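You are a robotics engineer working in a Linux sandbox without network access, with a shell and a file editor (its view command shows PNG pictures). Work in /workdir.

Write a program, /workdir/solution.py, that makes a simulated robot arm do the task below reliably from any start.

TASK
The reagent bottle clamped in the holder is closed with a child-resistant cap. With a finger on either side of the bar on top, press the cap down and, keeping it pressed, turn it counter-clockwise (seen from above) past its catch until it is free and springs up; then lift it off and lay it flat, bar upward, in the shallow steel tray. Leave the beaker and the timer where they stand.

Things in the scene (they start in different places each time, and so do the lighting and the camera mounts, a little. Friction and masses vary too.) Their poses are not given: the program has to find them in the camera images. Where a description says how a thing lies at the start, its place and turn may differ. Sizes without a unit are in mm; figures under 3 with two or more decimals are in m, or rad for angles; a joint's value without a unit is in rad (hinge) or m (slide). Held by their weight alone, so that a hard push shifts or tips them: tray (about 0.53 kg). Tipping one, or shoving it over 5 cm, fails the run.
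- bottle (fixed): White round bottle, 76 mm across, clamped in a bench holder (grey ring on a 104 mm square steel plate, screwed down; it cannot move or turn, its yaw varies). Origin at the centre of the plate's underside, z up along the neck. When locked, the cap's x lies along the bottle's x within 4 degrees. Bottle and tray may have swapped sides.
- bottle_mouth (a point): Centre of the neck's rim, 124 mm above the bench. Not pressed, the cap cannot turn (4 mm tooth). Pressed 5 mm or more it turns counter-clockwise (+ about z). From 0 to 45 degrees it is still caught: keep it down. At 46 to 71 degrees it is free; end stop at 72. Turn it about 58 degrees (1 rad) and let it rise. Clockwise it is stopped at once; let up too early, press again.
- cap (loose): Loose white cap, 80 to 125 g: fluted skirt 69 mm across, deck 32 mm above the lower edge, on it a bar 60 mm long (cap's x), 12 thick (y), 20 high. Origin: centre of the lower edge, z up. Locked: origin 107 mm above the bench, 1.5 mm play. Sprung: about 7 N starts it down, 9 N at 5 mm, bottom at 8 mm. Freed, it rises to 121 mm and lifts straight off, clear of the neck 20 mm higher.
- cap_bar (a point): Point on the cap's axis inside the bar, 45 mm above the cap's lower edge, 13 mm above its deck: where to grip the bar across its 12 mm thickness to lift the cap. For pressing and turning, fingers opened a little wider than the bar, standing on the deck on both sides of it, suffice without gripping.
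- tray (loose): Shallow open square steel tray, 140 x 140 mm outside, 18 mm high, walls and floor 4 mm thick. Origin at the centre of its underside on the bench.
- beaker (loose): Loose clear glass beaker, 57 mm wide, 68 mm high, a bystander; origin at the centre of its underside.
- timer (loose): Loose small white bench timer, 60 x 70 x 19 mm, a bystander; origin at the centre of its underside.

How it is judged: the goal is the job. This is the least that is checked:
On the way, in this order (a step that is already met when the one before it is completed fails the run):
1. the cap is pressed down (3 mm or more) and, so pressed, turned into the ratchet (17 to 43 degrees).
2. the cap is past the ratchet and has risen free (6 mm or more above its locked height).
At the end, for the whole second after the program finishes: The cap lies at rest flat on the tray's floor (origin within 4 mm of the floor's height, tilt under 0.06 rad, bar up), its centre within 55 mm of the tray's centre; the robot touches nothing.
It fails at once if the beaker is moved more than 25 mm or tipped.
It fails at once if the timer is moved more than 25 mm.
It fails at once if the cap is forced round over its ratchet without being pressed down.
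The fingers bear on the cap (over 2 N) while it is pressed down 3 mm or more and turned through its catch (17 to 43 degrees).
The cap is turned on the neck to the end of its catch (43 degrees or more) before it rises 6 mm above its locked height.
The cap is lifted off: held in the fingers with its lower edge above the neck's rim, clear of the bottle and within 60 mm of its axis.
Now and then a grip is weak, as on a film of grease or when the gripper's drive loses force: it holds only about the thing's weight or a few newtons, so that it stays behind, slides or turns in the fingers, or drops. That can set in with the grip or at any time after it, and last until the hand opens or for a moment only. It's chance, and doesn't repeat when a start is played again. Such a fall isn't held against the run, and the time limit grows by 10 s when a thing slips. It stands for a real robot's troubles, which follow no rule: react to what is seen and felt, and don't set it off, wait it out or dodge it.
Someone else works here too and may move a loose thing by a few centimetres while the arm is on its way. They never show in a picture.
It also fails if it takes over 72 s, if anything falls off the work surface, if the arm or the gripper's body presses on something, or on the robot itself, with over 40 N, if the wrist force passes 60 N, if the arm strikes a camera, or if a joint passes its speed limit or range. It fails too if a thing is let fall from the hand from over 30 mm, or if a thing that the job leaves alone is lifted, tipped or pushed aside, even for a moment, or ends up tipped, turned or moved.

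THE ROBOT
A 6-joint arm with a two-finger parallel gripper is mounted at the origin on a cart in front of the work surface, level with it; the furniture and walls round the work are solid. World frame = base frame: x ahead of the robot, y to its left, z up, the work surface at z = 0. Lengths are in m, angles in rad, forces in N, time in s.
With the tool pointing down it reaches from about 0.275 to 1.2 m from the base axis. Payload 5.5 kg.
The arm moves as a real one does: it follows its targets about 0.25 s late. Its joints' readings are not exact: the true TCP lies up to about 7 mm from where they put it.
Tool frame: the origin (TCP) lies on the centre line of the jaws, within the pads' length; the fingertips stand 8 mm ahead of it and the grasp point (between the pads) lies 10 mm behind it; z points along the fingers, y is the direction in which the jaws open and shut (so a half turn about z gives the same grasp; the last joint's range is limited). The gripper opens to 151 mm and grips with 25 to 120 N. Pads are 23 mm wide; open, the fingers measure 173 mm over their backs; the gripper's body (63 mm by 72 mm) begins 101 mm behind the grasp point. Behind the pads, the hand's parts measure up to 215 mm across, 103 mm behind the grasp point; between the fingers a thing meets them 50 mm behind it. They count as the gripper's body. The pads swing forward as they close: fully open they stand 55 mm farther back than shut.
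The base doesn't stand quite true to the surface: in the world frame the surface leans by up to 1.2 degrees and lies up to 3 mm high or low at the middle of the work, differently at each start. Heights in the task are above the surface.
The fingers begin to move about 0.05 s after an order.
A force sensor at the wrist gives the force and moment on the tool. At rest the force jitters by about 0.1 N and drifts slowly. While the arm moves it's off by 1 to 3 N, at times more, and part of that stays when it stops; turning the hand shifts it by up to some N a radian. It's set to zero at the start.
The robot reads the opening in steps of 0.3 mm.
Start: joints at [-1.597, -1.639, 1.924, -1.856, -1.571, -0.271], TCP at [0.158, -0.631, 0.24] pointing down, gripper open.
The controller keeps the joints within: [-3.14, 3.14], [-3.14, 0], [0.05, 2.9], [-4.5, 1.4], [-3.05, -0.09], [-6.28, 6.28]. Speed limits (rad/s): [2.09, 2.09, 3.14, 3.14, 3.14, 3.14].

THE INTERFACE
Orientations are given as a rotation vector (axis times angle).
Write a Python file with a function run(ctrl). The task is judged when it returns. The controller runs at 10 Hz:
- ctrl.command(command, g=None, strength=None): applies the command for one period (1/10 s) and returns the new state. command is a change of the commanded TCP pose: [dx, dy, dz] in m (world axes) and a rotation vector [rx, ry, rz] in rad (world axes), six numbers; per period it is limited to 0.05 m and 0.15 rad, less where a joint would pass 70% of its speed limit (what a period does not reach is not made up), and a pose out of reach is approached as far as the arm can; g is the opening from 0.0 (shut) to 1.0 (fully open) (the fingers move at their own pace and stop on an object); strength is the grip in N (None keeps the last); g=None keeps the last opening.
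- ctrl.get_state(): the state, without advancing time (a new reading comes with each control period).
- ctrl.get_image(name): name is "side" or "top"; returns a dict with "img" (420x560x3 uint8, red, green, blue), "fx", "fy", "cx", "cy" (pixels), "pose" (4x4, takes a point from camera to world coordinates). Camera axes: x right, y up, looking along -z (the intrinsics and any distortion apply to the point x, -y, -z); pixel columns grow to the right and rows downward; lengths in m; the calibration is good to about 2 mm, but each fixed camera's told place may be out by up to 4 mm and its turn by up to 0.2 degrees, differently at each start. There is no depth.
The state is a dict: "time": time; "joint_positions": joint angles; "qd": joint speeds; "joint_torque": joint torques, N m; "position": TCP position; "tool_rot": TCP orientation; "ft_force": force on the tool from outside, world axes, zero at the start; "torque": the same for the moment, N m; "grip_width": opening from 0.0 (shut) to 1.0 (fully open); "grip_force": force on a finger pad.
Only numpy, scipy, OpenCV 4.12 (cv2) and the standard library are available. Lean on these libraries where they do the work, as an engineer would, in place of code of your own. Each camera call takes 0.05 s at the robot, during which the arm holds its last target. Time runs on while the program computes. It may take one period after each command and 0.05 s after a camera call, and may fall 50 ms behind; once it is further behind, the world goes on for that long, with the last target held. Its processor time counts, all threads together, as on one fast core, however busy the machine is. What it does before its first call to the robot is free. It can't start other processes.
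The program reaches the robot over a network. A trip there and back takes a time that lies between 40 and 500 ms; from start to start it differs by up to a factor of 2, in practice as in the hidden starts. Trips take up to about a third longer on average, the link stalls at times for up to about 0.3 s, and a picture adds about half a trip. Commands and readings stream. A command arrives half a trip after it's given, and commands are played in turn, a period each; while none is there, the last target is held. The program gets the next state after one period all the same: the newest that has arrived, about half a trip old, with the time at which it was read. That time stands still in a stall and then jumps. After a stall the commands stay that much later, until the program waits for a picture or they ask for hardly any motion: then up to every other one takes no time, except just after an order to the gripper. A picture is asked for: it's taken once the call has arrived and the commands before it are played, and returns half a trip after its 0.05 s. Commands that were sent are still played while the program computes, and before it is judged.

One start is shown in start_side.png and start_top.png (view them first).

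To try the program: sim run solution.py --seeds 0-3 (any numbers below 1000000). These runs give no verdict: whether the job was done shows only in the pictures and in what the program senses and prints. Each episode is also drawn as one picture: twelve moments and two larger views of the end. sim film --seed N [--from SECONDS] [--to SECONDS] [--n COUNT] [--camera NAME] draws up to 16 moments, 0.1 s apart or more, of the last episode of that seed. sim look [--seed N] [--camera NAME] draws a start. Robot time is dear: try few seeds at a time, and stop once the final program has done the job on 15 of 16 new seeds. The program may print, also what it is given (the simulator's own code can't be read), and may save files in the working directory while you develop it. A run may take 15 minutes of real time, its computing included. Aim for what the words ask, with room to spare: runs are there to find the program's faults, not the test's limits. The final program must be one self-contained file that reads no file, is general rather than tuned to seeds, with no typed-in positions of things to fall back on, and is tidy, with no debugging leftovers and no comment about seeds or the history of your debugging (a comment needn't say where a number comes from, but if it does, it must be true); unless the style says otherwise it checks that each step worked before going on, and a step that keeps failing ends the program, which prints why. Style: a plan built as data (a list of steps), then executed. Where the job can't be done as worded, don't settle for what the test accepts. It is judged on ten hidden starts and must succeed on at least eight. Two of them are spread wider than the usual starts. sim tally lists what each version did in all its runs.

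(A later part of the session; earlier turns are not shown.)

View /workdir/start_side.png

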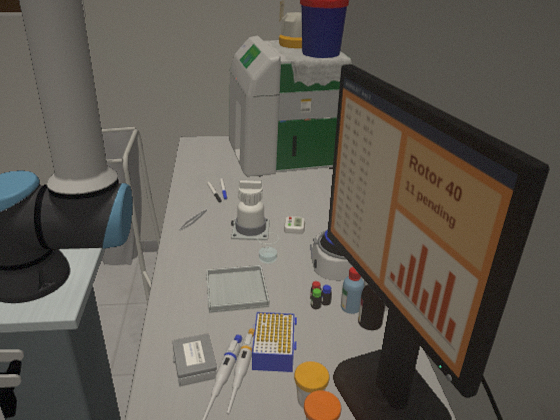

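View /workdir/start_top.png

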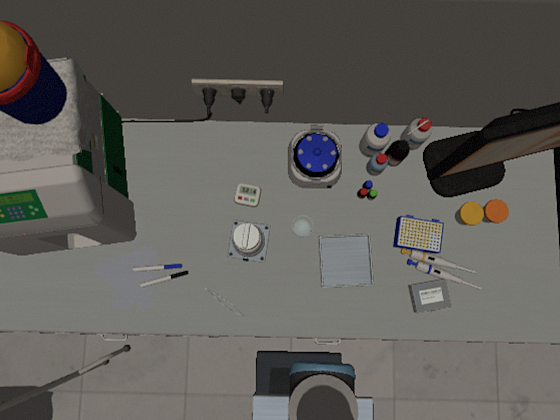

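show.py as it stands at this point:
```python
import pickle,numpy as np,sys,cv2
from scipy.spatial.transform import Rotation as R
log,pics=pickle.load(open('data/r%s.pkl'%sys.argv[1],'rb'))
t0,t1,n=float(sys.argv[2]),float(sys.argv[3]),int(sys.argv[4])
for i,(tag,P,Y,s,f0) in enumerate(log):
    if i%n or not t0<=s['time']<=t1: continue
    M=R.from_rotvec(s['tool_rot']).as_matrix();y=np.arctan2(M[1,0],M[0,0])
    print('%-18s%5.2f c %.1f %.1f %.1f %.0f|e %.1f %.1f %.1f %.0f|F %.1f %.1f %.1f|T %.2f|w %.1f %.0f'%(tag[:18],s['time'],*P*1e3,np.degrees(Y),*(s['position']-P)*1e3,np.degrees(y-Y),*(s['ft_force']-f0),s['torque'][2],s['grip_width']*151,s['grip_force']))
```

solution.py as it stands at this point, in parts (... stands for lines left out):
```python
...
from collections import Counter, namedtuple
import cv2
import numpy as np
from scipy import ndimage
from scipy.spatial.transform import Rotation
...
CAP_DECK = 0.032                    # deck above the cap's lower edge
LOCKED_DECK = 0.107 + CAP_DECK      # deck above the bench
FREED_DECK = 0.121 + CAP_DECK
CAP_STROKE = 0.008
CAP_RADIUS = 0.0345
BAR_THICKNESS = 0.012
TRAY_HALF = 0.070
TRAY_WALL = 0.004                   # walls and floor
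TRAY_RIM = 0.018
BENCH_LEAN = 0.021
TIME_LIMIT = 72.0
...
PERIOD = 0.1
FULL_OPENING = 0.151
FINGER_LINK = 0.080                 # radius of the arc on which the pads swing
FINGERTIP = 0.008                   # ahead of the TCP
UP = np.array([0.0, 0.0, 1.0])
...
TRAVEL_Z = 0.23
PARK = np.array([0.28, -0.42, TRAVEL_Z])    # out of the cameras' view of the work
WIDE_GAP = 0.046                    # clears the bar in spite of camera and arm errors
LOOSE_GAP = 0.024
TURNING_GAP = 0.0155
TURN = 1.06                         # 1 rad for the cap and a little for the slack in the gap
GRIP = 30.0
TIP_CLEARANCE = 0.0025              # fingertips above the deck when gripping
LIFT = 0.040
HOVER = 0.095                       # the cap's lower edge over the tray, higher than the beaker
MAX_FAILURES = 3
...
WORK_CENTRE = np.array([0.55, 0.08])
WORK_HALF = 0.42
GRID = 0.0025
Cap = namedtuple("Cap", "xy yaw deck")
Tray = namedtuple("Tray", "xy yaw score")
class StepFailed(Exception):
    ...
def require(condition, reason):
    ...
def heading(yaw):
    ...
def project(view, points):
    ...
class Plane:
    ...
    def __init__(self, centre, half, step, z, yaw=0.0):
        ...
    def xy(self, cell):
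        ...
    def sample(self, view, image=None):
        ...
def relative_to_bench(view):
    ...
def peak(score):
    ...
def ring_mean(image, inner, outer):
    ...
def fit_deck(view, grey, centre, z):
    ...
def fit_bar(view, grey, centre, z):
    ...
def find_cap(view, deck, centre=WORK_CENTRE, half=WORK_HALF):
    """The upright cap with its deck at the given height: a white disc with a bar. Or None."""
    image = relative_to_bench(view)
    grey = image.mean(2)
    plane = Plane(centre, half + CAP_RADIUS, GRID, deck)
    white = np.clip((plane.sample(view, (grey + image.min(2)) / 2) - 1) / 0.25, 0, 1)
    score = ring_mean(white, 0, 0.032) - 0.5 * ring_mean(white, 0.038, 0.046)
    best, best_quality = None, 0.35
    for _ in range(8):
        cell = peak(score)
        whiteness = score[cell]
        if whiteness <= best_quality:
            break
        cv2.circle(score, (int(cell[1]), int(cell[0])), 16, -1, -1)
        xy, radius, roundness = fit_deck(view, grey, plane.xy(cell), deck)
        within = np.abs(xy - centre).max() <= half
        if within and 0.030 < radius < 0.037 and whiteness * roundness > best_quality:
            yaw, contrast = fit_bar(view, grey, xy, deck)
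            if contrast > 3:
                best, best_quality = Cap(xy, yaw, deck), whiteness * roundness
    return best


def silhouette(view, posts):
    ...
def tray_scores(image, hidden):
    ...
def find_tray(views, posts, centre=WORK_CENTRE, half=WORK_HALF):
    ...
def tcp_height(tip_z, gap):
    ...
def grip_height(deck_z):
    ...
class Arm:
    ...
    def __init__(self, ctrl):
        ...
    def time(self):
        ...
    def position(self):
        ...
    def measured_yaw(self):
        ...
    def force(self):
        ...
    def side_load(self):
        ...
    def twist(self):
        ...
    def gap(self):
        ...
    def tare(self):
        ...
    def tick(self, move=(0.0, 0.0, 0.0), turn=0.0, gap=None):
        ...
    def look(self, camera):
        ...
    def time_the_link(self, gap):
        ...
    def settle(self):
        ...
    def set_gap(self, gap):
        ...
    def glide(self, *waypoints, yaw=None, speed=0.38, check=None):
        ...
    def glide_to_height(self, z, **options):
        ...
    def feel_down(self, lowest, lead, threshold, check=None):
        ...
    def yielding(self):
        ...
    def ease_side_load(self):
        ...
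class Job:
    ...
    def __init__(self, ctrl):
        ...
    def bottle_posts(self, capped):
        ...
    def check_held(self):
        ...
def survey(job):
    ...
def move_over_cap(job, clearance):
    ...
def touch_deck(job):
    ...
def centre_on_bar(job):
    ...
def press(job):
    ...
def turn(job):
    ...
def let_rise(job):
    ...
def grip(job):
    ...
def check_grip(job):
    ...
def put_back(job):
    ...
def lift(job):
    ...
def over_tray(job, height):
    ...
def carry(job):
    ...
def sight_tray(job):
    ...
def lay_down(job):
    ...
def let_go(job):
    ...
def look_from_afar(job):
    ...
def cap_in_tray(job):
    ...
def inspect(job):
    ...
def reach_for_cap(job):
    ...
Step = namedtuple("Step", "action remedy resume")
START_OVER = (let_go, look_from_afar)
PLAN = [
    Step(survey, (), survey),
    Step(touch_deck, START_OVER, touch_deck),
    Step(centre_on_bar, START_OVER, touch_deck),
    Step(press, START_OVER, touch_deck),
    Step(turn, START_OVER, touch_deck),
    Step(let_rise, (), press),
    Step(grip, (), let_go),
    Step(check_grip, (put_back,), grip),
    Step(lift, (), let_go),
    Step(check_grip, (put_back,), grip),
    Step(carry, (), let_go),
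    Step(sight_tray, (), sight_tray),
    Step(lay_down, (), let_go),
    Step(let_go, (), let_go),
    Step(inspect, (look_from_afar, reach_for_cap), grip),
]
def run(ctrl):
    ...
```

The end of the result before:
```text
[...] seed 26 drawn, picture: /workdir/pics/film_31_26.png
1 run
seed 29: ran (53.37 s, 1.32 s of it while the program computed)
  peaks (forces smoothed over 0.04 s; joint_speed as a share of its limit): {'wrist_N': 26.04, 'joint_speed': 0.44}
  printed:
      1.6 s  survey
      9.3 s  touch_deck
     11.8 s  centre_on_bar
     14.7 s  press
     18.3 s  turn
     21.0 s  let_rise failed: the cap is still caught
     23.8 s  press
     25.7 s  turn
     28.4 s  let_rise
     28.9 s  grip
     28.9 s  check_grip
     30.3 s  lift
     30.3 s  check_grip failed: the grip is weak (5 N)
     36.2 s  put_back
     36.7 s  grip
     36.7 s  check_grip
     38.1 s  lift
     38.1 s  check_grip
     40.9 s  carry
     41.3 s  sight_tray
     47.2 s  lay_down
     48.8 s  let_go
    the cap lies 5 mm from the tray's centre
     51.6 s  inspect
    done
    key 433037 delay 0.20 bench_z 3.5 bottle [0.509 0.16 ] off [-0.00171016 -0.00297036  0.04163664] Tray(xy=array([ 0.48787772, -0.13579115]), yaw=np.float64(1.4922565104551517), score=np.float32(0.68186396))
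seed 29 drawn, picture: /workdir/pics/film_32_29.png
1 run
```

```bash
cd /workdir; sed -i 's/if contrast > 3:/if contrast > 3.6:/' solution.py; sed 's/-.05,0,0/-.125,0,0/' injB.py > injE.py; cat solution.py injB.py rec.py > devB.py; cat solution.py injE.py rec.py > devE.py; sim run devB.py --seeds 30 | grep -v check_grip; sim run devE.py --seeds 22 | grep -v check_grip
```

```text
seed 30: ran (59.33 s, 1.02 s of it while the program computed)
  peaks (forces smoothed over 0.04 s; joint_speed as a share of its limit): {'wrist_N': 19.06, 'joint_speed': 0.45}
  printed:
      1.6 s  survey
     10.0 s  touch_deck
     12.3 s  centre_on_bar
     14.8 s  press
     20.5 s  turn
     23.1 s  let_rise
     24.1 s  grip
     25.4 s  lift
     28.6 s  carry
     28.8 s  sight_tray
     32.9 s  lay_down
     34.5 s  let_go
     37.2 s  inspect failed: the cap does not lie within the tray's walls
     38.1 s  look_from_afar
     44.7 s  reach_for_cap
     45.4 s  grip
     47.1 s  lift
     48.6 s  carry
     48.9 s  sight_tray
     53.4 s  lay_down
     55.0 s  let_go
    the cap lies 7 mm from the tray's centre
     57.8 s  inspect
    done
    key 382365 delay 0.21 bench_z 0.5 bottle [0.575 0.307] off [ 1.12758266e-04 -9.43710446e-05  4.20582415e-02] Tray(xy=array([ 0.53372423, -0.0671737 ]), yaw=np.float64(1.2566370614359172), score=np.float32(0.87977624))
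seed 30 drawn, picture: /workdir/pics/film_33_30.png
1 run
seed 22: ran (69.31 s, 1.32 s of it while the program computed)
  peaks (forces smoothed over 0.04 s; joint_speed as a share of its limit): {'wrist_N': 29.27, 'joint_speed': 0.46}
  printed:
      1.8 s  survey
      9.1 s  touch_deck
     11.5 s  centre_on_bar
     14.3 s  press
     19.3 s  turn
     22.0 s  let_rise
     22.5 s  grip
     23.9 s  lift
     26.2 s  carry
     26.4 s  sight_tray
     35.5 s  lay_down
     37.2 s  let_go
     41.2 s  inspect failed: the cap does not lie within the tray's walls
     42.1 s  look_from_afar
     53.4 s  reach_for_cap
     54.0 s  grip
     56.9 s  lift
     59.0 s  carry
     59.3 s  sight_tray
     66.2 s  lay_down
     67.9 s  let_go
    no time left for a last look
     67.9 s  inspect
    done
    key 451116 delay 0.20 bench_z 3.4 bottle [0.502 0.042] off [ 7.36521038e-05 -1.34499462e-05  4.20766414e-02] Tray(xy=array([0.59996909, 0.23597464]), yaw=np.float64(0.23561944901923448), score=np.float32(0.6129787))
seed 22 drawn, picture: /workdir/pics/film_34_22.png
1 run
```

View /workdir/pics/film_34_22.png

```bash
cd /workdir; python3 show.py 451116 42 57 5; sed -n '/^# -* steps/,$p' solution.py
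```

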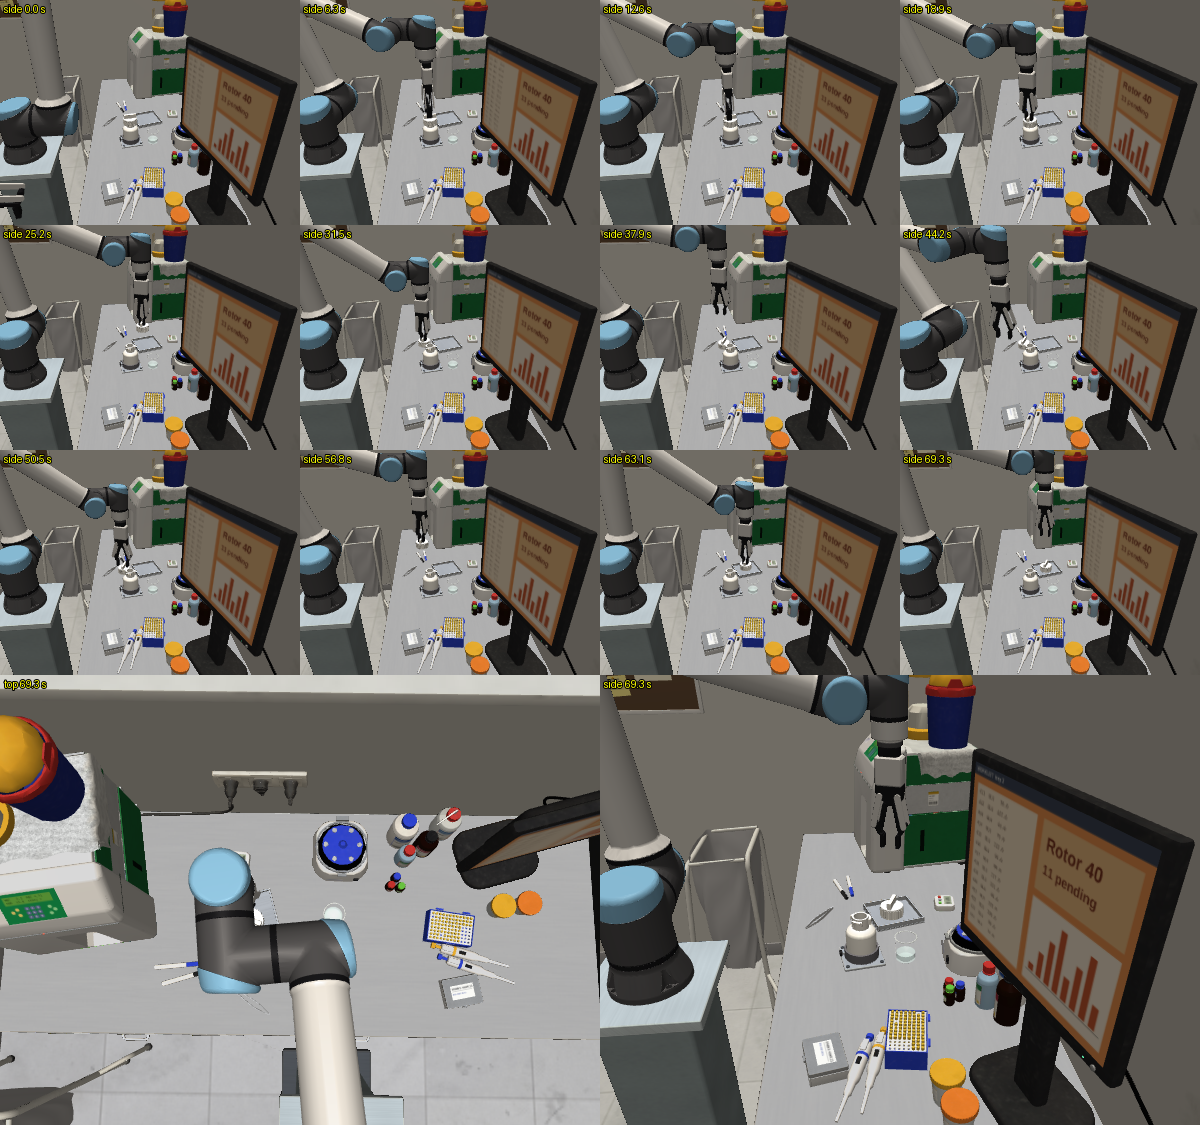

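```text
reach_for_cap:glid42.56 c 285.0 -402.9 230.0 70|e -4.7 -16.3 -0.1 0|F -0.1 -0.1 0.4|T -0.01|w 46.1 0
reach_for_cap:glid43.06 c 313.7 -304.7 230.0 70|e -20.3 -71.2 0.2 0|F 0.3 1.3 0.5|T -0.01|w 46.1 0
reach_for_cap:glid43.56 c 360.2 -146.0 230.0 69|e -29.7 -109.6 0.4 0|F -0.3 1.0 0.8|T 0.00|w 46.1 0
reach_for_cap:glid44.06 c 411.1 27.9 230.0 69|e -30.2 -117.6 0.0 0|F 0.4 0.9 -1.5|T 0.00|w 46.1 0
reach_for_cap:glid44.56 c 451.9 167.2 230.0 69|e -23.6 -92.4 0.5 0|F 1.1 0.2 0.9|T 0.01|w 46.1 0
reach_for_cap:glid45.05 c 470.8 231.9 230.0 69|e -10.5 -40.5 0.4 0|F 0.4 1.6 1.1|T -0.01|w 46.1 0
reach_for_cap:glid45.52 c 471.4 233.8 183.8 69|e -0.4 -2.5 42.6 0|F -0.3 0.4 1.0|T 0.00|w 46.1 0
reach_for_cap:glid46.06 c 471.4 233.8 84.6 69|e 0.7 0.0 90.3 0|F -0.7 0.2 1.3|T 0.01|w 46.1 0
reach_for_cap:sett46.55 c 471.4 233.8 72.1 69|e 0.5 0.0 18.7 0|F 0.3 0.3 -0.2|T -0.00|w 46.1 0
reach_for_cap:sett47.06 c 471.4 233.8 72.1 69|e 0.1 -0.0 0.4 -0|F 0.0 0.0 1.0|T -0.01|w 46.1 0
reach_for_cap:feel47.56 c 471.4 233.8 69.3 69|e 0.0 0.0 2.2 0|F -0.1 -0.1 0.2|T -0.00|w 46.1 0
reach_for_cap:feel48.06 c 471.4 233.8 65.9 69|e 0.0 -0.0 2.1 -0|F 0.1 0.2 -0.5|T -0.00|w 46.1 0
reach_for_cap:feel48.56 c 471.4 233.8 62.4 69|e 0.0 0.0 2.0 0|F -0.7 0.4 0.0|T 0.00|w 46.1 0
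reach_for_cap:feel49.05 c 471.4 233.8 58.8 69|e -0.0 0.0 2.1 0|F -0.2 0.3 -0.1|T -0.00|w 46.1 0
reach_for_cap:feel49.56 c 471.4 233.8 55.3 69|e 0.0 0.0 2.1 0|F -0.4 0.4 -0.4|T 0.00|w 46.1 0
reach_for_cap:feel50.06 c 471.4 233.8 51.7 69|e -0.0 0.0 2.1 0|F 0.4 0.8 -0.3|T -0.01|w 46.1 0
reach_for_cap:feel50.56 c 471.4 233.8 48.2 69|e 0.0 0.0 2.1 0|F -0.2 0.5 -0.6|T 0.00|w 46.1 0
reach_for_cap:feel51.05 c 471.4 233.8 44.9 69|e 0.0 0.0 2.3 0|F -0.2 0.4 -0.2|T -0.00|w 46.1 0
reach_for_cap:feel51.47 c 471.4 233.8 41.5 69|e 0.0 0.0 2.7 0|F -0.4 0.2 -0.3|T 0.00|w 46.1 0
reach_for_cap:feel52.06 c 471.4 233.8 39.0 69|e 0.0 0.0 2.4 0|F -0.4 0.1 -0.1|T 0.00|w 46.1 0
reach_for_cap:glid52.56 c 471.4 233.8 42.8 69|e 1.5 0.2 -3.0 0|F -5.7 -0.6 30.1|T 0.01|w 46.1 15
reach_for_cap:sett53.05 c 471.4 233.8 45.6 69|e 0.1 0.0 -1.2 0|F -0.7 0.6 -0.3|T 0.01|w 46.1 0
grip:settle       53.55 c 471.5 233.8 45.4 69|e 0.0 0.0 0.1 -0|F 0.1 0.1 -0.1|T -0.00|w 45.5 0
lift:glide        54.06 c 471.5 233.8 46.2 69|e 0.4 0.0 -0.4 -0|F 0.6 -0.1 3.4|T -0.01|w 10.1 31
lift:glide        54.56 c 471.5 233.8 73.2 69|e -0.1 -0.0 -21.9 -0|F 0.2 -0.4 -1.6|T -0.01|w 10.1 30
lift:glide        55.05 c 471.5 233.8 125.9 69|e 0.1 0.0 -40.5 -0|F 0.3 0.3 -2.1|T -0.00|w 10.1 30
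lift:glide        55.56 c 471.5 233.8 178.7 69|e 0.3 0.1 -38.3 0|F -0.6 -0.2 0.4|T -0.01|w 10.1 30
lift:glide        56.06 c 471.5 233.8 205.7 69|e 0.2 0.0 -18.1 0|F 0.3 -0.1 -1.6|T 0.01|w 10.1 30
lift:settle       56.56 c 471.5 233.8 206.5 69|e -0.0 0.0 -1.0 0|F 0.0 -0.4 -1.2|T 0.01|w 10.1 30
# ---------------------------------------------------------------- steps

class Job:
    """What the steps share."""

    def __init__(self, ctrl):
        self.arm = Arm(ctrl)
        self.cap = None             # as last seen
        self.bottle_xy = None
        self.tray = None
        self.tray_offset = None     # the tray's place less where the side camera shows it
        self.bench_z = 0.0          # the bench's height by the arm's readings, felt through the cap
        self.deck_z = None          # likewise the deck's, when locked
        self.turn_goal = None
        self.carry_offset = None    # the TCP less the middle of the held cap's lower edge
        self.laid_down = False

    def bottle_posts(self, capped):
        return [(self.bottle_xy, 0.045, 0.10),
                (self.bottle_xy, 0.041, 0.165) if capped else (self.bottle_xy, 0.032, 0.14)]

    def check_held(self):
        require(self.arm.gap > BAR_THICKNESS / 3, "the cap has slipped out of the fingers")


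def survey(job):
    """Find the cap and the tray."""
    top, side = job.arm.look("top"), job.arm.look("side")
    job.cap = find_cap(top, LOCKED_DECK)
    require(job.cap, "no cap in the top camera's picture")
    job.bottle_xy = job.cap.xy
    job.turn_goal = job.cap.yaw + TURN
    posts = job.bottle_posts(capped=True)
    tray = find_tray([top, side], posts)
    require(tray.score > 0.38, "no tray in the pictures")
    job.tray = find_tray([top], posts, tray.xy, 0.01)
    job.tray_offset = job.tray.xy - find_tray([side], posts, tray.xy, 0.02).xy
    job.arm.time_the_link(WIDE_GAP)


def move_over_cap(job, clearance):
    """Bring the open fingers to either side of the bar, `clearance` above the deck."""
    arm, cap = job.arm, job.cap
    arm.tick(gap=WIDE_GAP)
    goal = np.r_[cap.xy, tcp_height(job.bench_z + cap.deck + clearance, WIDE_GAP)]
    half_turns = 0 if cap.deck == LOCKED_DECK else round((arm.yaw - cap.yaw) / np.pi)
    arm.glide(np.r_[cap.xy, TRAVEL_Z], yaw=cap.yaw + np.pi * half_turns)
    arm.glide(goal)
    arm.settle()
    require(np.linalg.norm(arm.position - goal) < 0.006, "the arm did not get to the cap")
    require(arm.force[2] < 8.0, "the fingers met something above the cap's deck")
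    arm.tare()


def touch_deck(job):
    """Feel for the locked cap's deck. Its spring makes a brisk approach safe."""
    arm = job.arm
    move_over_cap(job, 0.020)
    height = arm.feel_down(tcp_height(LOCKED_DECK - 0.018, WIDE_GAP), lead=0.006, threshold=4.0)
    require(height, "the fingers did not meet the cap's deck")
    job.deck_z = height - tcp_height(0, WIDE_GAP)
    arm.glide_to_height(tcp_height(job.deck_z + 0.004, TURNING_GAP))
    arm.settle()


def centre_on_bar(job):
    """Close gently until one finger feels the bar, then move over so that it lies midway."""
    arm = job.arm
    arm.tare()
    across = np.r_[heading(arm.yaw + np.pi / 2), 0.0]
    order, deadline = arm.gap, arm.time + 10.0
    while abs(arm.force @ across) < 2.0 and arm.state["grip_force"] < 3.0:
        require(arm.gap > BAR_THICKNESS / 2 and arm.time < deadline, "no bar between the fingers")
        order = min(order, max(order - 0.002, arm.gap - 0.005))
        arm.tick(gap=order)
    shift = np.sign(arm.force @ across) * max(arm.gap - BAR_THICKNESS, 0) / 2
    centre = arm.position + shift * across
    arm.tick(gap=max(arm.gap, TURNING_GAP))
    arm.glide(centre)
    arm.settle()


def press(job):
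    """Push the cap to the bottom of its stroke and hold it just short of that."""
    arm = job.arm
    arm.tick(gap=TURNING_GAP)
    arm.glide_to_height(tcp_height(job.deck_z - 0.006, TURNING_GAP))
    arm.settle()
    spring = arm.force[2]
    require(3.0 < spring < 20.0, f"the cap pushes back with {spring:.1f} N, unlike its spring")
    flex = arm.position[2] - arm.target[2]
    bottom = arm.feel_down(arm.target[2] - 0.012, lead=flex + 0.0013, threshold=spring + 5.0)
    require(bottom, "the cap did not bottom out")
    job.deck_z = bottom - tcp_height(0, TURNING_GAP) + CAP_STROKE
    require(abs(job.deck_z - LOCKED_DECK) < 0.018, "the fingers do not stand on the deck")
    job.bench_z = job.deck_z - LOCKED_DECK
    arm.tick(-flex / 2 * UP)


def turn(job):
    """Turn the pressed cap, giving way sideways so that the hand goes round the neck's axis."""
    arm = job.arm
    deadline = arm.time + 18.0
    while arm.yaw < job.turn_goal - 1e-6:
        require(arm.force[2] > 3.0, "the fingers no longer press the cap")
        require(arm.time < deadline, "the sideways load on the cap does not ease")
        if abs(arm.twist) > 0.5:    # at a stop; whether it is the end stop shows in the next step
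            arm.glide(arm.target, yaw=arm.measured_yaw - 0.05)
            break
        pace = np.clip((14.0 - arm.side_load) / 8.0, 0, 1)
        arm.tick(arm.yielding(), min(0.035 * pace, job.turn_goal - arm.yaw))
    arm.settle()
    arm.ease_side_load()


def let_rise(job):
    """Free the bar and ease off. A freed cap follows the fingers above its locked height."""
    arm = job.arm
    arm.tick(gap=LOOSE_GAP)
    arm.glide_to_height(tcp_height(job.deck_z + 0.004, LOOSE_GAP), speed=0.03)
    arm.settle()
    following = arm.force[2]
    arm.glide_to_height(grip_height(job.bench_z + FREED_DECK), speed=0.03)
    arm.settle()
    if following - arm.force[2] < 1.5:
        job.turn_goal = max(job.turn_goal, arm.yaw + 0.25)
        raise StepFailed("the cap is still caught")
    job.cap = job.cap._replace(deck=FREED_DECK)


def grip(job):
    """Grip the bar and ease any sideways load, so that the cap lifts straight."""
    arm = job.arm
    job.laid_down = False
    arm.tare()
    arm.set_gap(0.0)
    require(BAR_THICKNESS / 3 < arm.gap < TURNING_GAP, "the fingers did not close on the bar")
    arm.ease_side_load()
    job.carry_offset = arm.target - np.r_[job.cap.xy, job.bench_z + job.cap.deck - CAP_DECK]


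def check_grip(job):
    """The pads must bear on the bar with most of the force ordered."""
    force = job.arm.state["grip_force"]
    require(force > 0.65 * GRIP, f"the grip is weak ({force:.0f} N)")


def put_back(job):
    """Set the cap down where it was taken from and open the fingers for a fresh grip."""
    arm = job.arm
    taken_at = grip_height(job.bench_z + job.cap.deck)
    arm.glide_to_height(min(arm.target[2], taken_at + 0.025))
    for gap in (0.0, LOOSE_GAP):
        arm.set_gap(gap)
        arm.tare()
        arm.feel_down(taken_at + 0.002, lead=0.003, threshold=3.0)
    arm.settle()


def lift(job):
    """Lift the cap straight up: clear of the neck, or from the bench to above the bottle."""
    arm = job.arm
    in_tray = np.linalg.norm(job.cap.xy - job.tray.xy) < TRAY_HALF
    edge = HOVER if in_tray else FREED_DECK - CAP_DECK + LIFT
    arm.glide_to_height(job.bench_z + edge + job.carry_offset[2], speed=0.12, check=job.check_held)
    arm.settle()
    job.check_held()


def over_tray(job, height):
    """TCP position that holds the cap's lower edge `height` above the middle of the tray's floor."""
    return np.r_[job.tray.xy, job.bench_z + TRAY_WALL + height] + job.carry_offset


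def carry(job):
    """Take the cap over the tray, keeping its height until it is past the bottle."""
    arm = job.arm
    goal = over_tray(job, HOVER)
    way = goal[:2] - arm.target[:2]
    length = max(np.linalg.norm(way), 1e-6)
    past_bottle = max((job.bottle_xy - arm.target[:2]) @ way / length, 0) + 0.11
    corner = arm.target + np.r_[way * min(past_bottle / length, 1), 0.0]
    arm.glide(corner, goal, speed=0.25, check=job.check_held)
    arm.settle()
    job.check_held()


def sight_tray(job):
    """Look again, since the tray may have been moved. The arm hides it from the top camera."""
    seen = find_tray([job.arm.look("side")], job.bottle_posts(capped=False),
                     job.tray.xy - job.tray_offset, 0.08)
    require(seen.score > 0.35, "the tray is no longer to be seen")
    job.tray = seen._replace(xy=seen.xy + job.tray_offset)


def lay_down(job):
    """Lower the cap until the floor bears it, from high enough for one that has slid in the grip."""
    arm = job.arm
    floor = over_tray(job, 0.0)[2]
    doubt = 0.002 + BENCH_LEAN * np.linalg.norm(job.tray.xy - job.bottle_xy)
    arm.glide(over_tray(job, 0.06), over_tray(job, 0.015 + doubt), speed=0.15, check=job.check_held)
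    arm.settle()
    arm.tare()
    height = (arm.feel_down(floor + doubt, lead=0.0022, threshold=3.0, check=job.check_held)
              or arm.feel_down(floor - doubt - 0.008, lead=0.0014, threshold=3.0, check=job.check_held))
    require(height, "the cap did not meet the tray's floor")
    arm.settle()
    job.laid_down = True


def let_go(job):
    """Open the fingers and rise clear."""
    arm = job.arm
    arm.set_gap(LOOSE_GAP + 0.008)
    require(arm.gap > LOOSE_GAP, "the fingers did not open")
    arm.glide_to_height(TRAVEL_Z)


def look_from_afar(job):
    """Get the arm out of the way and find the cap and the tray again."""
    arm = job.arm
    arm.glide(PARK)
    arm.settle()
    top = arm.look("top")
    job.cap = find_cap(top, FREED_DECK, job.bottle_xy, 0.012) or find_cap(top, TRAY_WALL + CAP_DECK)
    require(job.cap, "the cap is not to be seen lying bar upward")
    posts = job.bottle_posts(capped=False) + [(job.cap.xy, CAP_RADIUS + 0.005, CAP_DECK)]
    tray = find_tray([top], posts, job.tray.xy, 0.08)
    if tray.score > 0.3:
        job.tray = tray


def cap_in_tray(job):
    """Whether the cap, as last seen, lies wholly within the tray's walls."""
    offset = job.cap.xy - job.tray.xy
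    spread = max(abs(offset @ heading(job.tray.yaw + angle)) for angle in (0, np.pi / 2))
    return spread < TRAY_HALF - TRAY_WALL - CAP_RADIUS - 0.002


def inspect(job):
    """See that the cap lies in the tray, if there is time left to look."""
    if job.laid_down and job.arm.time > TIME_LIMIT - 8.0:
        print("no time left for a last look")
        return
    look_from_afar(job)
    require(cap_in_tray(job), "the cap does not lie within the tray's walls")
    print(f"the cap lies {1000 * np.linalg.norm(job.cap.xy - job.tray.xy):.0f} mm from the tray's centre")


def reach_for_cap(job):
    """Stand the fingers on either side of the bar of the loose cap, wherever it now lies."""
    arm = job.arm
    on_neck = job.cap.deck == FREED_DECK
    move_over_cap(job, 0.006 if on_neck else 0.028)     # off the neck it may lean on the tray's rim
    height = arm.feel_down(arm.target[2] - 0.045, lead=0.005 if on_neck else 0.0028, threshold=2.5)
    require(height, "the fingers did not meet the cap's deck")
    deck = job.bench_z + FREED_DECK if on_neck else height - tcp_height(0, WIDE_GAP)
    job.cap = job.cap._replace(deck=deck - job.bench_z)
    arm.glide_to_height(grip_height(deck))
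    arm.settle()
    if on_neck:
        centre_on_bar(job)


# ---------------------------------------------------------------- the plan

# When a step fails, its `remedy` steps are run and the plan goes on from the step `resume`.
# A lost cap leads to `inspect`, which finds it and has it fetched.
Step = namedtuple("Step", "action remedy resume")
START_OVER = (let_go, look_from_afar)

PLAN = [
    Step(survey, (), survey),
    Step(touch_deck, START_OVER, touch_deck),
    Step(centre_on_bar, START_OVER, touch_deck),
    Step(press, START_OVER, touch_deck),
    Step(turn, START_OVER, touch_deck),
    Step(let_rise, (), press),
    Step(grip, (), let_go),
    Step(check_grip, (put_back,), grip),
    Step(lift, (), let_go),
    Step(check_grip, (put_back,), grip),
    Step(carry, (), let_go),
    Step(sight_tray, (), sight_tray),
    Step(lay_down, (), let_go),
    Step(let_go, (), let_go),
    Step(inspect, (look_from_afar, reach_for_cap), grip),
]


def run(ctrl):
    job = Job(ctrl)
    failures = Counter()
    agenda = list(PLAN)
    while agenda:
        step = agenda.pop(0)
        name = step.action.__name__
        try:
            step.action(job)
            print(f"{job.arm.time:5.1f} s  {name}")
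        except StepFailed as reason:
            print(f"{job.arm.time:5.1f} s  {name} failed: {reason}")
            failures[name] += 1
            if failures[name] >= MAX_FAILURES:
                print(f"giving up: {name} failed {MAX_FAILURES} times")
                return
            if step.resume is None:
                agenda.insert(0, step)
            else:
                start = [entry.action for entry in PLAN].index(step.resume)
                agenda = [Step(action, (), None) for action in step.remedy] + PLAN[start:]
    print("done")
```

```bash
cd /workdir; sim run solution.py --seeds 1000-1007 | tee f1.txt | grep -vE ' s  [a-z_]+$|printed|drawn'
```

```text
seed 1000: ran (44.44 s, 2.27 s of it while the program computed)
  peaks (forces smoothed over 0.04 s; joint_speed as a share of its limit): {'wrist_N': 20.69, 'joint_speed': 0.41}; upsets: ['tray was moved 30 mm at 25.2 s']
    the cap lies 7 mm from the tray's centre
    done
seed 1001: ran (44.46 s, 2.11 s of it while the program computed)
  peaks (forces smoothed over 0.04 s; joint_speed as a share of its limit): {'wrist_N': 23.64, 'joint_speed': 0.42}; upsets: ['tray was moved 31 mm at 28.9 s']
     23.3 s  check_grip failed: the grip is weak (18 N)
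    the cap lies 5 mm from the tray's centre
    done
seed 1002: ran (42.6 s, 2.12 s of it while the program computed)
  peaks (forces smoothed over 0.04 s; joint_speed as a share of its limit): {'wrist_N': 26.47, 'joint_speed': 0.39}
    the cap lies 3 mm from the tray's centre
    done
seed 1003: ran (41.62 s, 2.12 s of it while the program computed)
  peaks (forces smoothed over 0.04 s; joint_speed as a share of its limit): {'wrist_N': 19.92, 'joint_speed': 0.42}; upsets: ['tray was moved 34 mm at 5.4 s']
    the cap lies 4 mm from the tray's centre
    done
seed 1004: ran (38.81 s, 1.34 s of it while the program computed)
  peaks (forces smoothed over 0.04 s; joint_speed as a share of its limit): {'wrist_N': 21.85, 'joint_speed': 0.42}; upsets: ['tray was moved 32 mm at 24.1 s']
    the cap lies 8 mm from the tray's centre
    done
seed 1005: ran (50.07 s, 0.52 s of it while the program computed)
  peaks (forces smoothed over 0.04 s; joint_speed as a share of its limit): {'wrist_N': 24.99, 'joint_speed': 0.48}
     23.8 s  check_grip failed: the grip is weak (15 N)
    the cap lies 6 mm from the tray's centre
    done
seed 1006: ran (38.99 s, 1.94 s of it while the program computed)
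  peaks (forces smoothed over 0.04 s; joint_speed as a share of its limit): {'wrist_N': 20.04, 'joint_speed': 0.42}; upsets: ['tray was moved 27 mm at 24.6 s']
    the cap lies 7 mm from the tray's centre
    done
seed 1007: ran (42.07 s, 2.08 s of it while the program computed)
  peaks (forces smoothed over 0.04 s; joint_speed as a share of its limit): {'wrist_N': 18.82, 'joint_speed': 0.42}; upsets: ['tray was moved 19 mm at 24.9 s']
    the cap lies 5 mm from the tray's centre
    done
8 run
```

```bash
cd /workdir; sim run solution.py --seeds 1008-1015 | tee f2.txt | grep -vE ' s  [a-z_]+$|printed|drawn'; grep -A24 'seed 1005: ran' f1.txt; sim tally
```

```text
seed 1008: ran (39.32 s, 1.82 s of it while the program computed)
  peaks (forces smoothed over 0.04 s; joint_speed as a share of its limit): {'wrist_N': 19.93, 'joint_speed': 0.38}; upsets: ['tray was moved 19 mm at 24.4 s']
    the cap lies 3 mm from the tray's centre
    done
seed 1009: ran (41.06 s, 1.84 s of it while the program computed)
  peaks (forces smoothed over 0.04 s; joint_speed as a share of its limit): {'wrist_N': 21.83, 'joint_speed': 0.45}; upsets: ['tray was moved 32 mm at 5.4 s']
    the cap lies 4 mm from the tray's centre
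    done
seed 1010: ran (40.27 s, 1.69 s of it while the program computed)
  peaks (forces smoothed over 0.04 s; joint_speed as a share of its limit): {'wrist_N': 22.63, 'joint_speed': 0.4}
    the cap lies 6 mm from the tray's centre
    done
seed 1011: ran (41.89 s, 1.74 s of it while the program computed)
  peaks (forces smoothed over 0.04 s; joint_speed as a share of its limit): {'wrist_N': 21.5, 'joint_speed': 0.43}; upsets: ['tray was moved 32 mm at 25.4 s']
    the cap lies 4 mm from the tray's centre
    done
seed 1012: ran (40.79 s, 1.16 s of it while the program computed)
  peaks (forces smoothed over 0.04 s; joint_speed as a share of its limit): {'wrist_N': 19.01, 'joint_speed': 0.41}
    the cap lies 1 mm from the tray's centre
    done
seed 1013: ran (42.0 s, 1.19 s of it while the program computed)
  peaks (forces smoothed over 0.04 s; joint_speed as a share of its limit): {'wrist_N': 18.07, 'joint_speed': 0.4}; upsets: ['tray was moved 30 mm at 25.6 s']
    the cap lies 5 mm from the tray's centre
    done
seed 1014: ran (41.99 s, 1.41 s of it while the program computed)
  peaks (forces smoothed over 0.04 s; joint_speed as a share of its limit): {'wrist_N': 20.76, 'joint_speed': 0.42}
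    the cap lies 3 mm from the tray's centre
    done
seed 1015: ran (42.08 s, 0.66 s of it while the program computed)
  peaks (forces smoothed over 0.04 s; joint_speed as a share of its limit): {'wrist_N': 22.08, 'joint_speed': 0.44}; upsets: ['tray was moved 29 mm at 26.4 s']
    the cap lies 4 mm from the tray's centre
    done
8 run
seed 1005: ran (50.07 s, 0.52 s of it while the program computed)
  peaks (forces smoothed over 0.04 s; joint_speed as a share of its limit): {'wrist_N': 24.99, 'joint_speed': 0.48}
  printed:
      1.4 s  survey
      9.5 s  touch_deck
     11.9 s  centre_on_bar
     14.7 s  press
     19.1 s  turn
     21.9 s  let_rise
     22.3 s  grip
     22.3 s  check_grip
     23.8 s  lift
     23.8 s  check_grip failed: the grip is weak (15 N)
     29.3 s  put_back
     29.9 s  grip
     29.9 s  check_grip
     31.2 s  lift
     31.2 s  check_grip
     34.4 s  carry
     34.6 s  sight_tray
     43.9 s  lay_down
     45.5 s  let_go
    the cap lies 6 mm from the tray's centre
     48.7 s  inspect
    done
versions 1-1: 2 runs
version 2, grab.py: 16 runs, on seeds 0-15; peak wrist force 0 N, highest fall 0 mm, largest shift of a thing to be left alone 0 mm
version 3, exp1.py: 1 runs, on seeds 0; peak wrist force 60 N, highest fall 0 mm, largest shift of a thing to be left alone 0 mm
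version 4, dev.py: 2 runs, on seeds 5,13; peak wrist force 22 N, highest fall 0 mm, largest shift of a thing to be left alone 0 mm
version 5, dev.py: 6 runs, on seeds 20-25; peak wrist force 22 N, highest fall 0 mm, largest shift of a thing to be left alone 0 mm
version 6, devA.py: 1 runs, on seeds 26; peak wrist force 61 N, highest fall 0 mm, largest shift of a thing to be left alone 0 mm
version 7, devB.py: 1 runs, on seeds 27; peak wrist force 49 N, highest fall 1 mm, largest shift of a thing to be left alone 0 mm
version 8, devC.py: 1 runs, on seeds 28; peak wrist force 22 N, highest fall 0 mm, largest shift of a thing to be left alone 0 mm
version 9, dev.py: 1 runs, on seeds 26; peak wrist force 24 N, highest fall 0 mm, largest shift of a thing to be left alone 0 mm
version 10, devD.py: 1 runs, on seeds 29; peak wrist force 26 N, highest fall 0 mm, largest shift of a thing to be left alone 0 mm
version 11, devB.py: 1 runs, on seeds 30; peak wrist force 19 N, highest fall 1 mm, largest shift of a thing to be left alone 0 mm
version 12, devE.py: 1 runs, on seeds 22; peak wrist force 29 N, highest fall 0 mm, largest shift of a thing to be left alone 0 mm
version 13, solution.py as it stands: 16 runs, on seeds 1000-1015; peak wrist force 26 N, highest fall 0 mm, largest shift of a thing to be left alone 0 mm
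```

```bash
cd /workdir; python3 - <<'E'
import cv2,glob,numpy as np
T=[]
for s in range(1000,1016):
    im=cv2.imread(glob.glob('pics/film_*_%d.png'%s)[0]); T.append(cv2.resize(im[675+170:675+350,600+170:600+410],None,fx=2,fy=2,interpolation=cv2.INTER_CUBIC))
cv2.imwrite('o.png',np.vstack([np.hstack(T[i:i+4]) for i in range(0,16,4)]))
E
mkdir -p dev; mv dev?.py dev.py inj?.py exp1.* grab.py mos.py rec.py show.py t?.py v0.py vis.py seeds.txt f?.txt m_*.png r.png z.png data dev/; ls; grep -n -i -E 'seed|debug|open\(' solution.py
```

View /workdir/o.png

```text
dev
o.png
pics
solution.py
start_side.png
start_top.png
```

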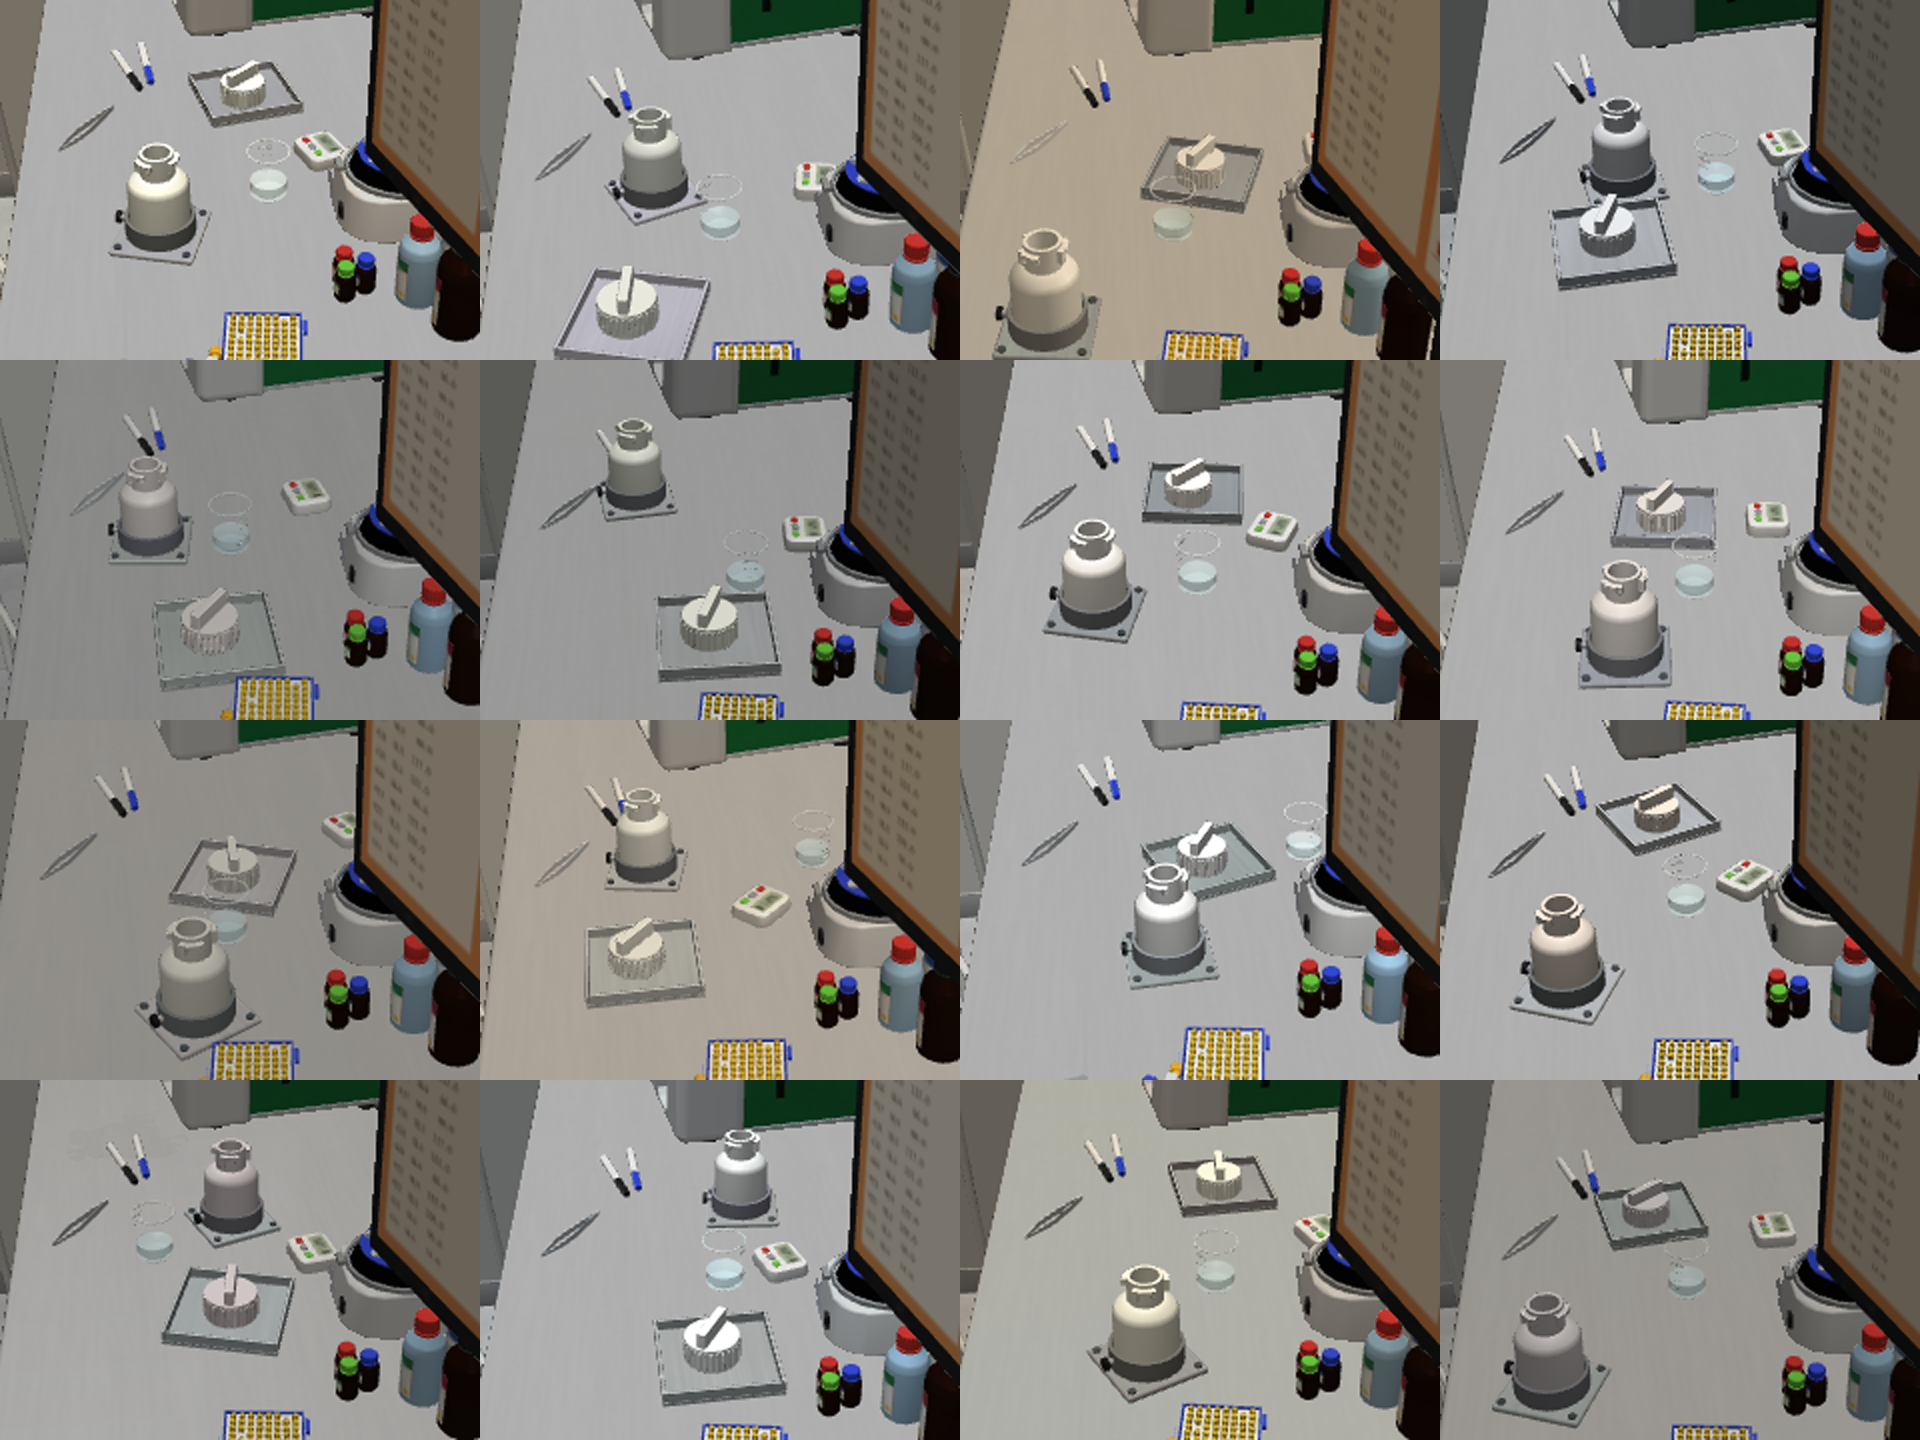

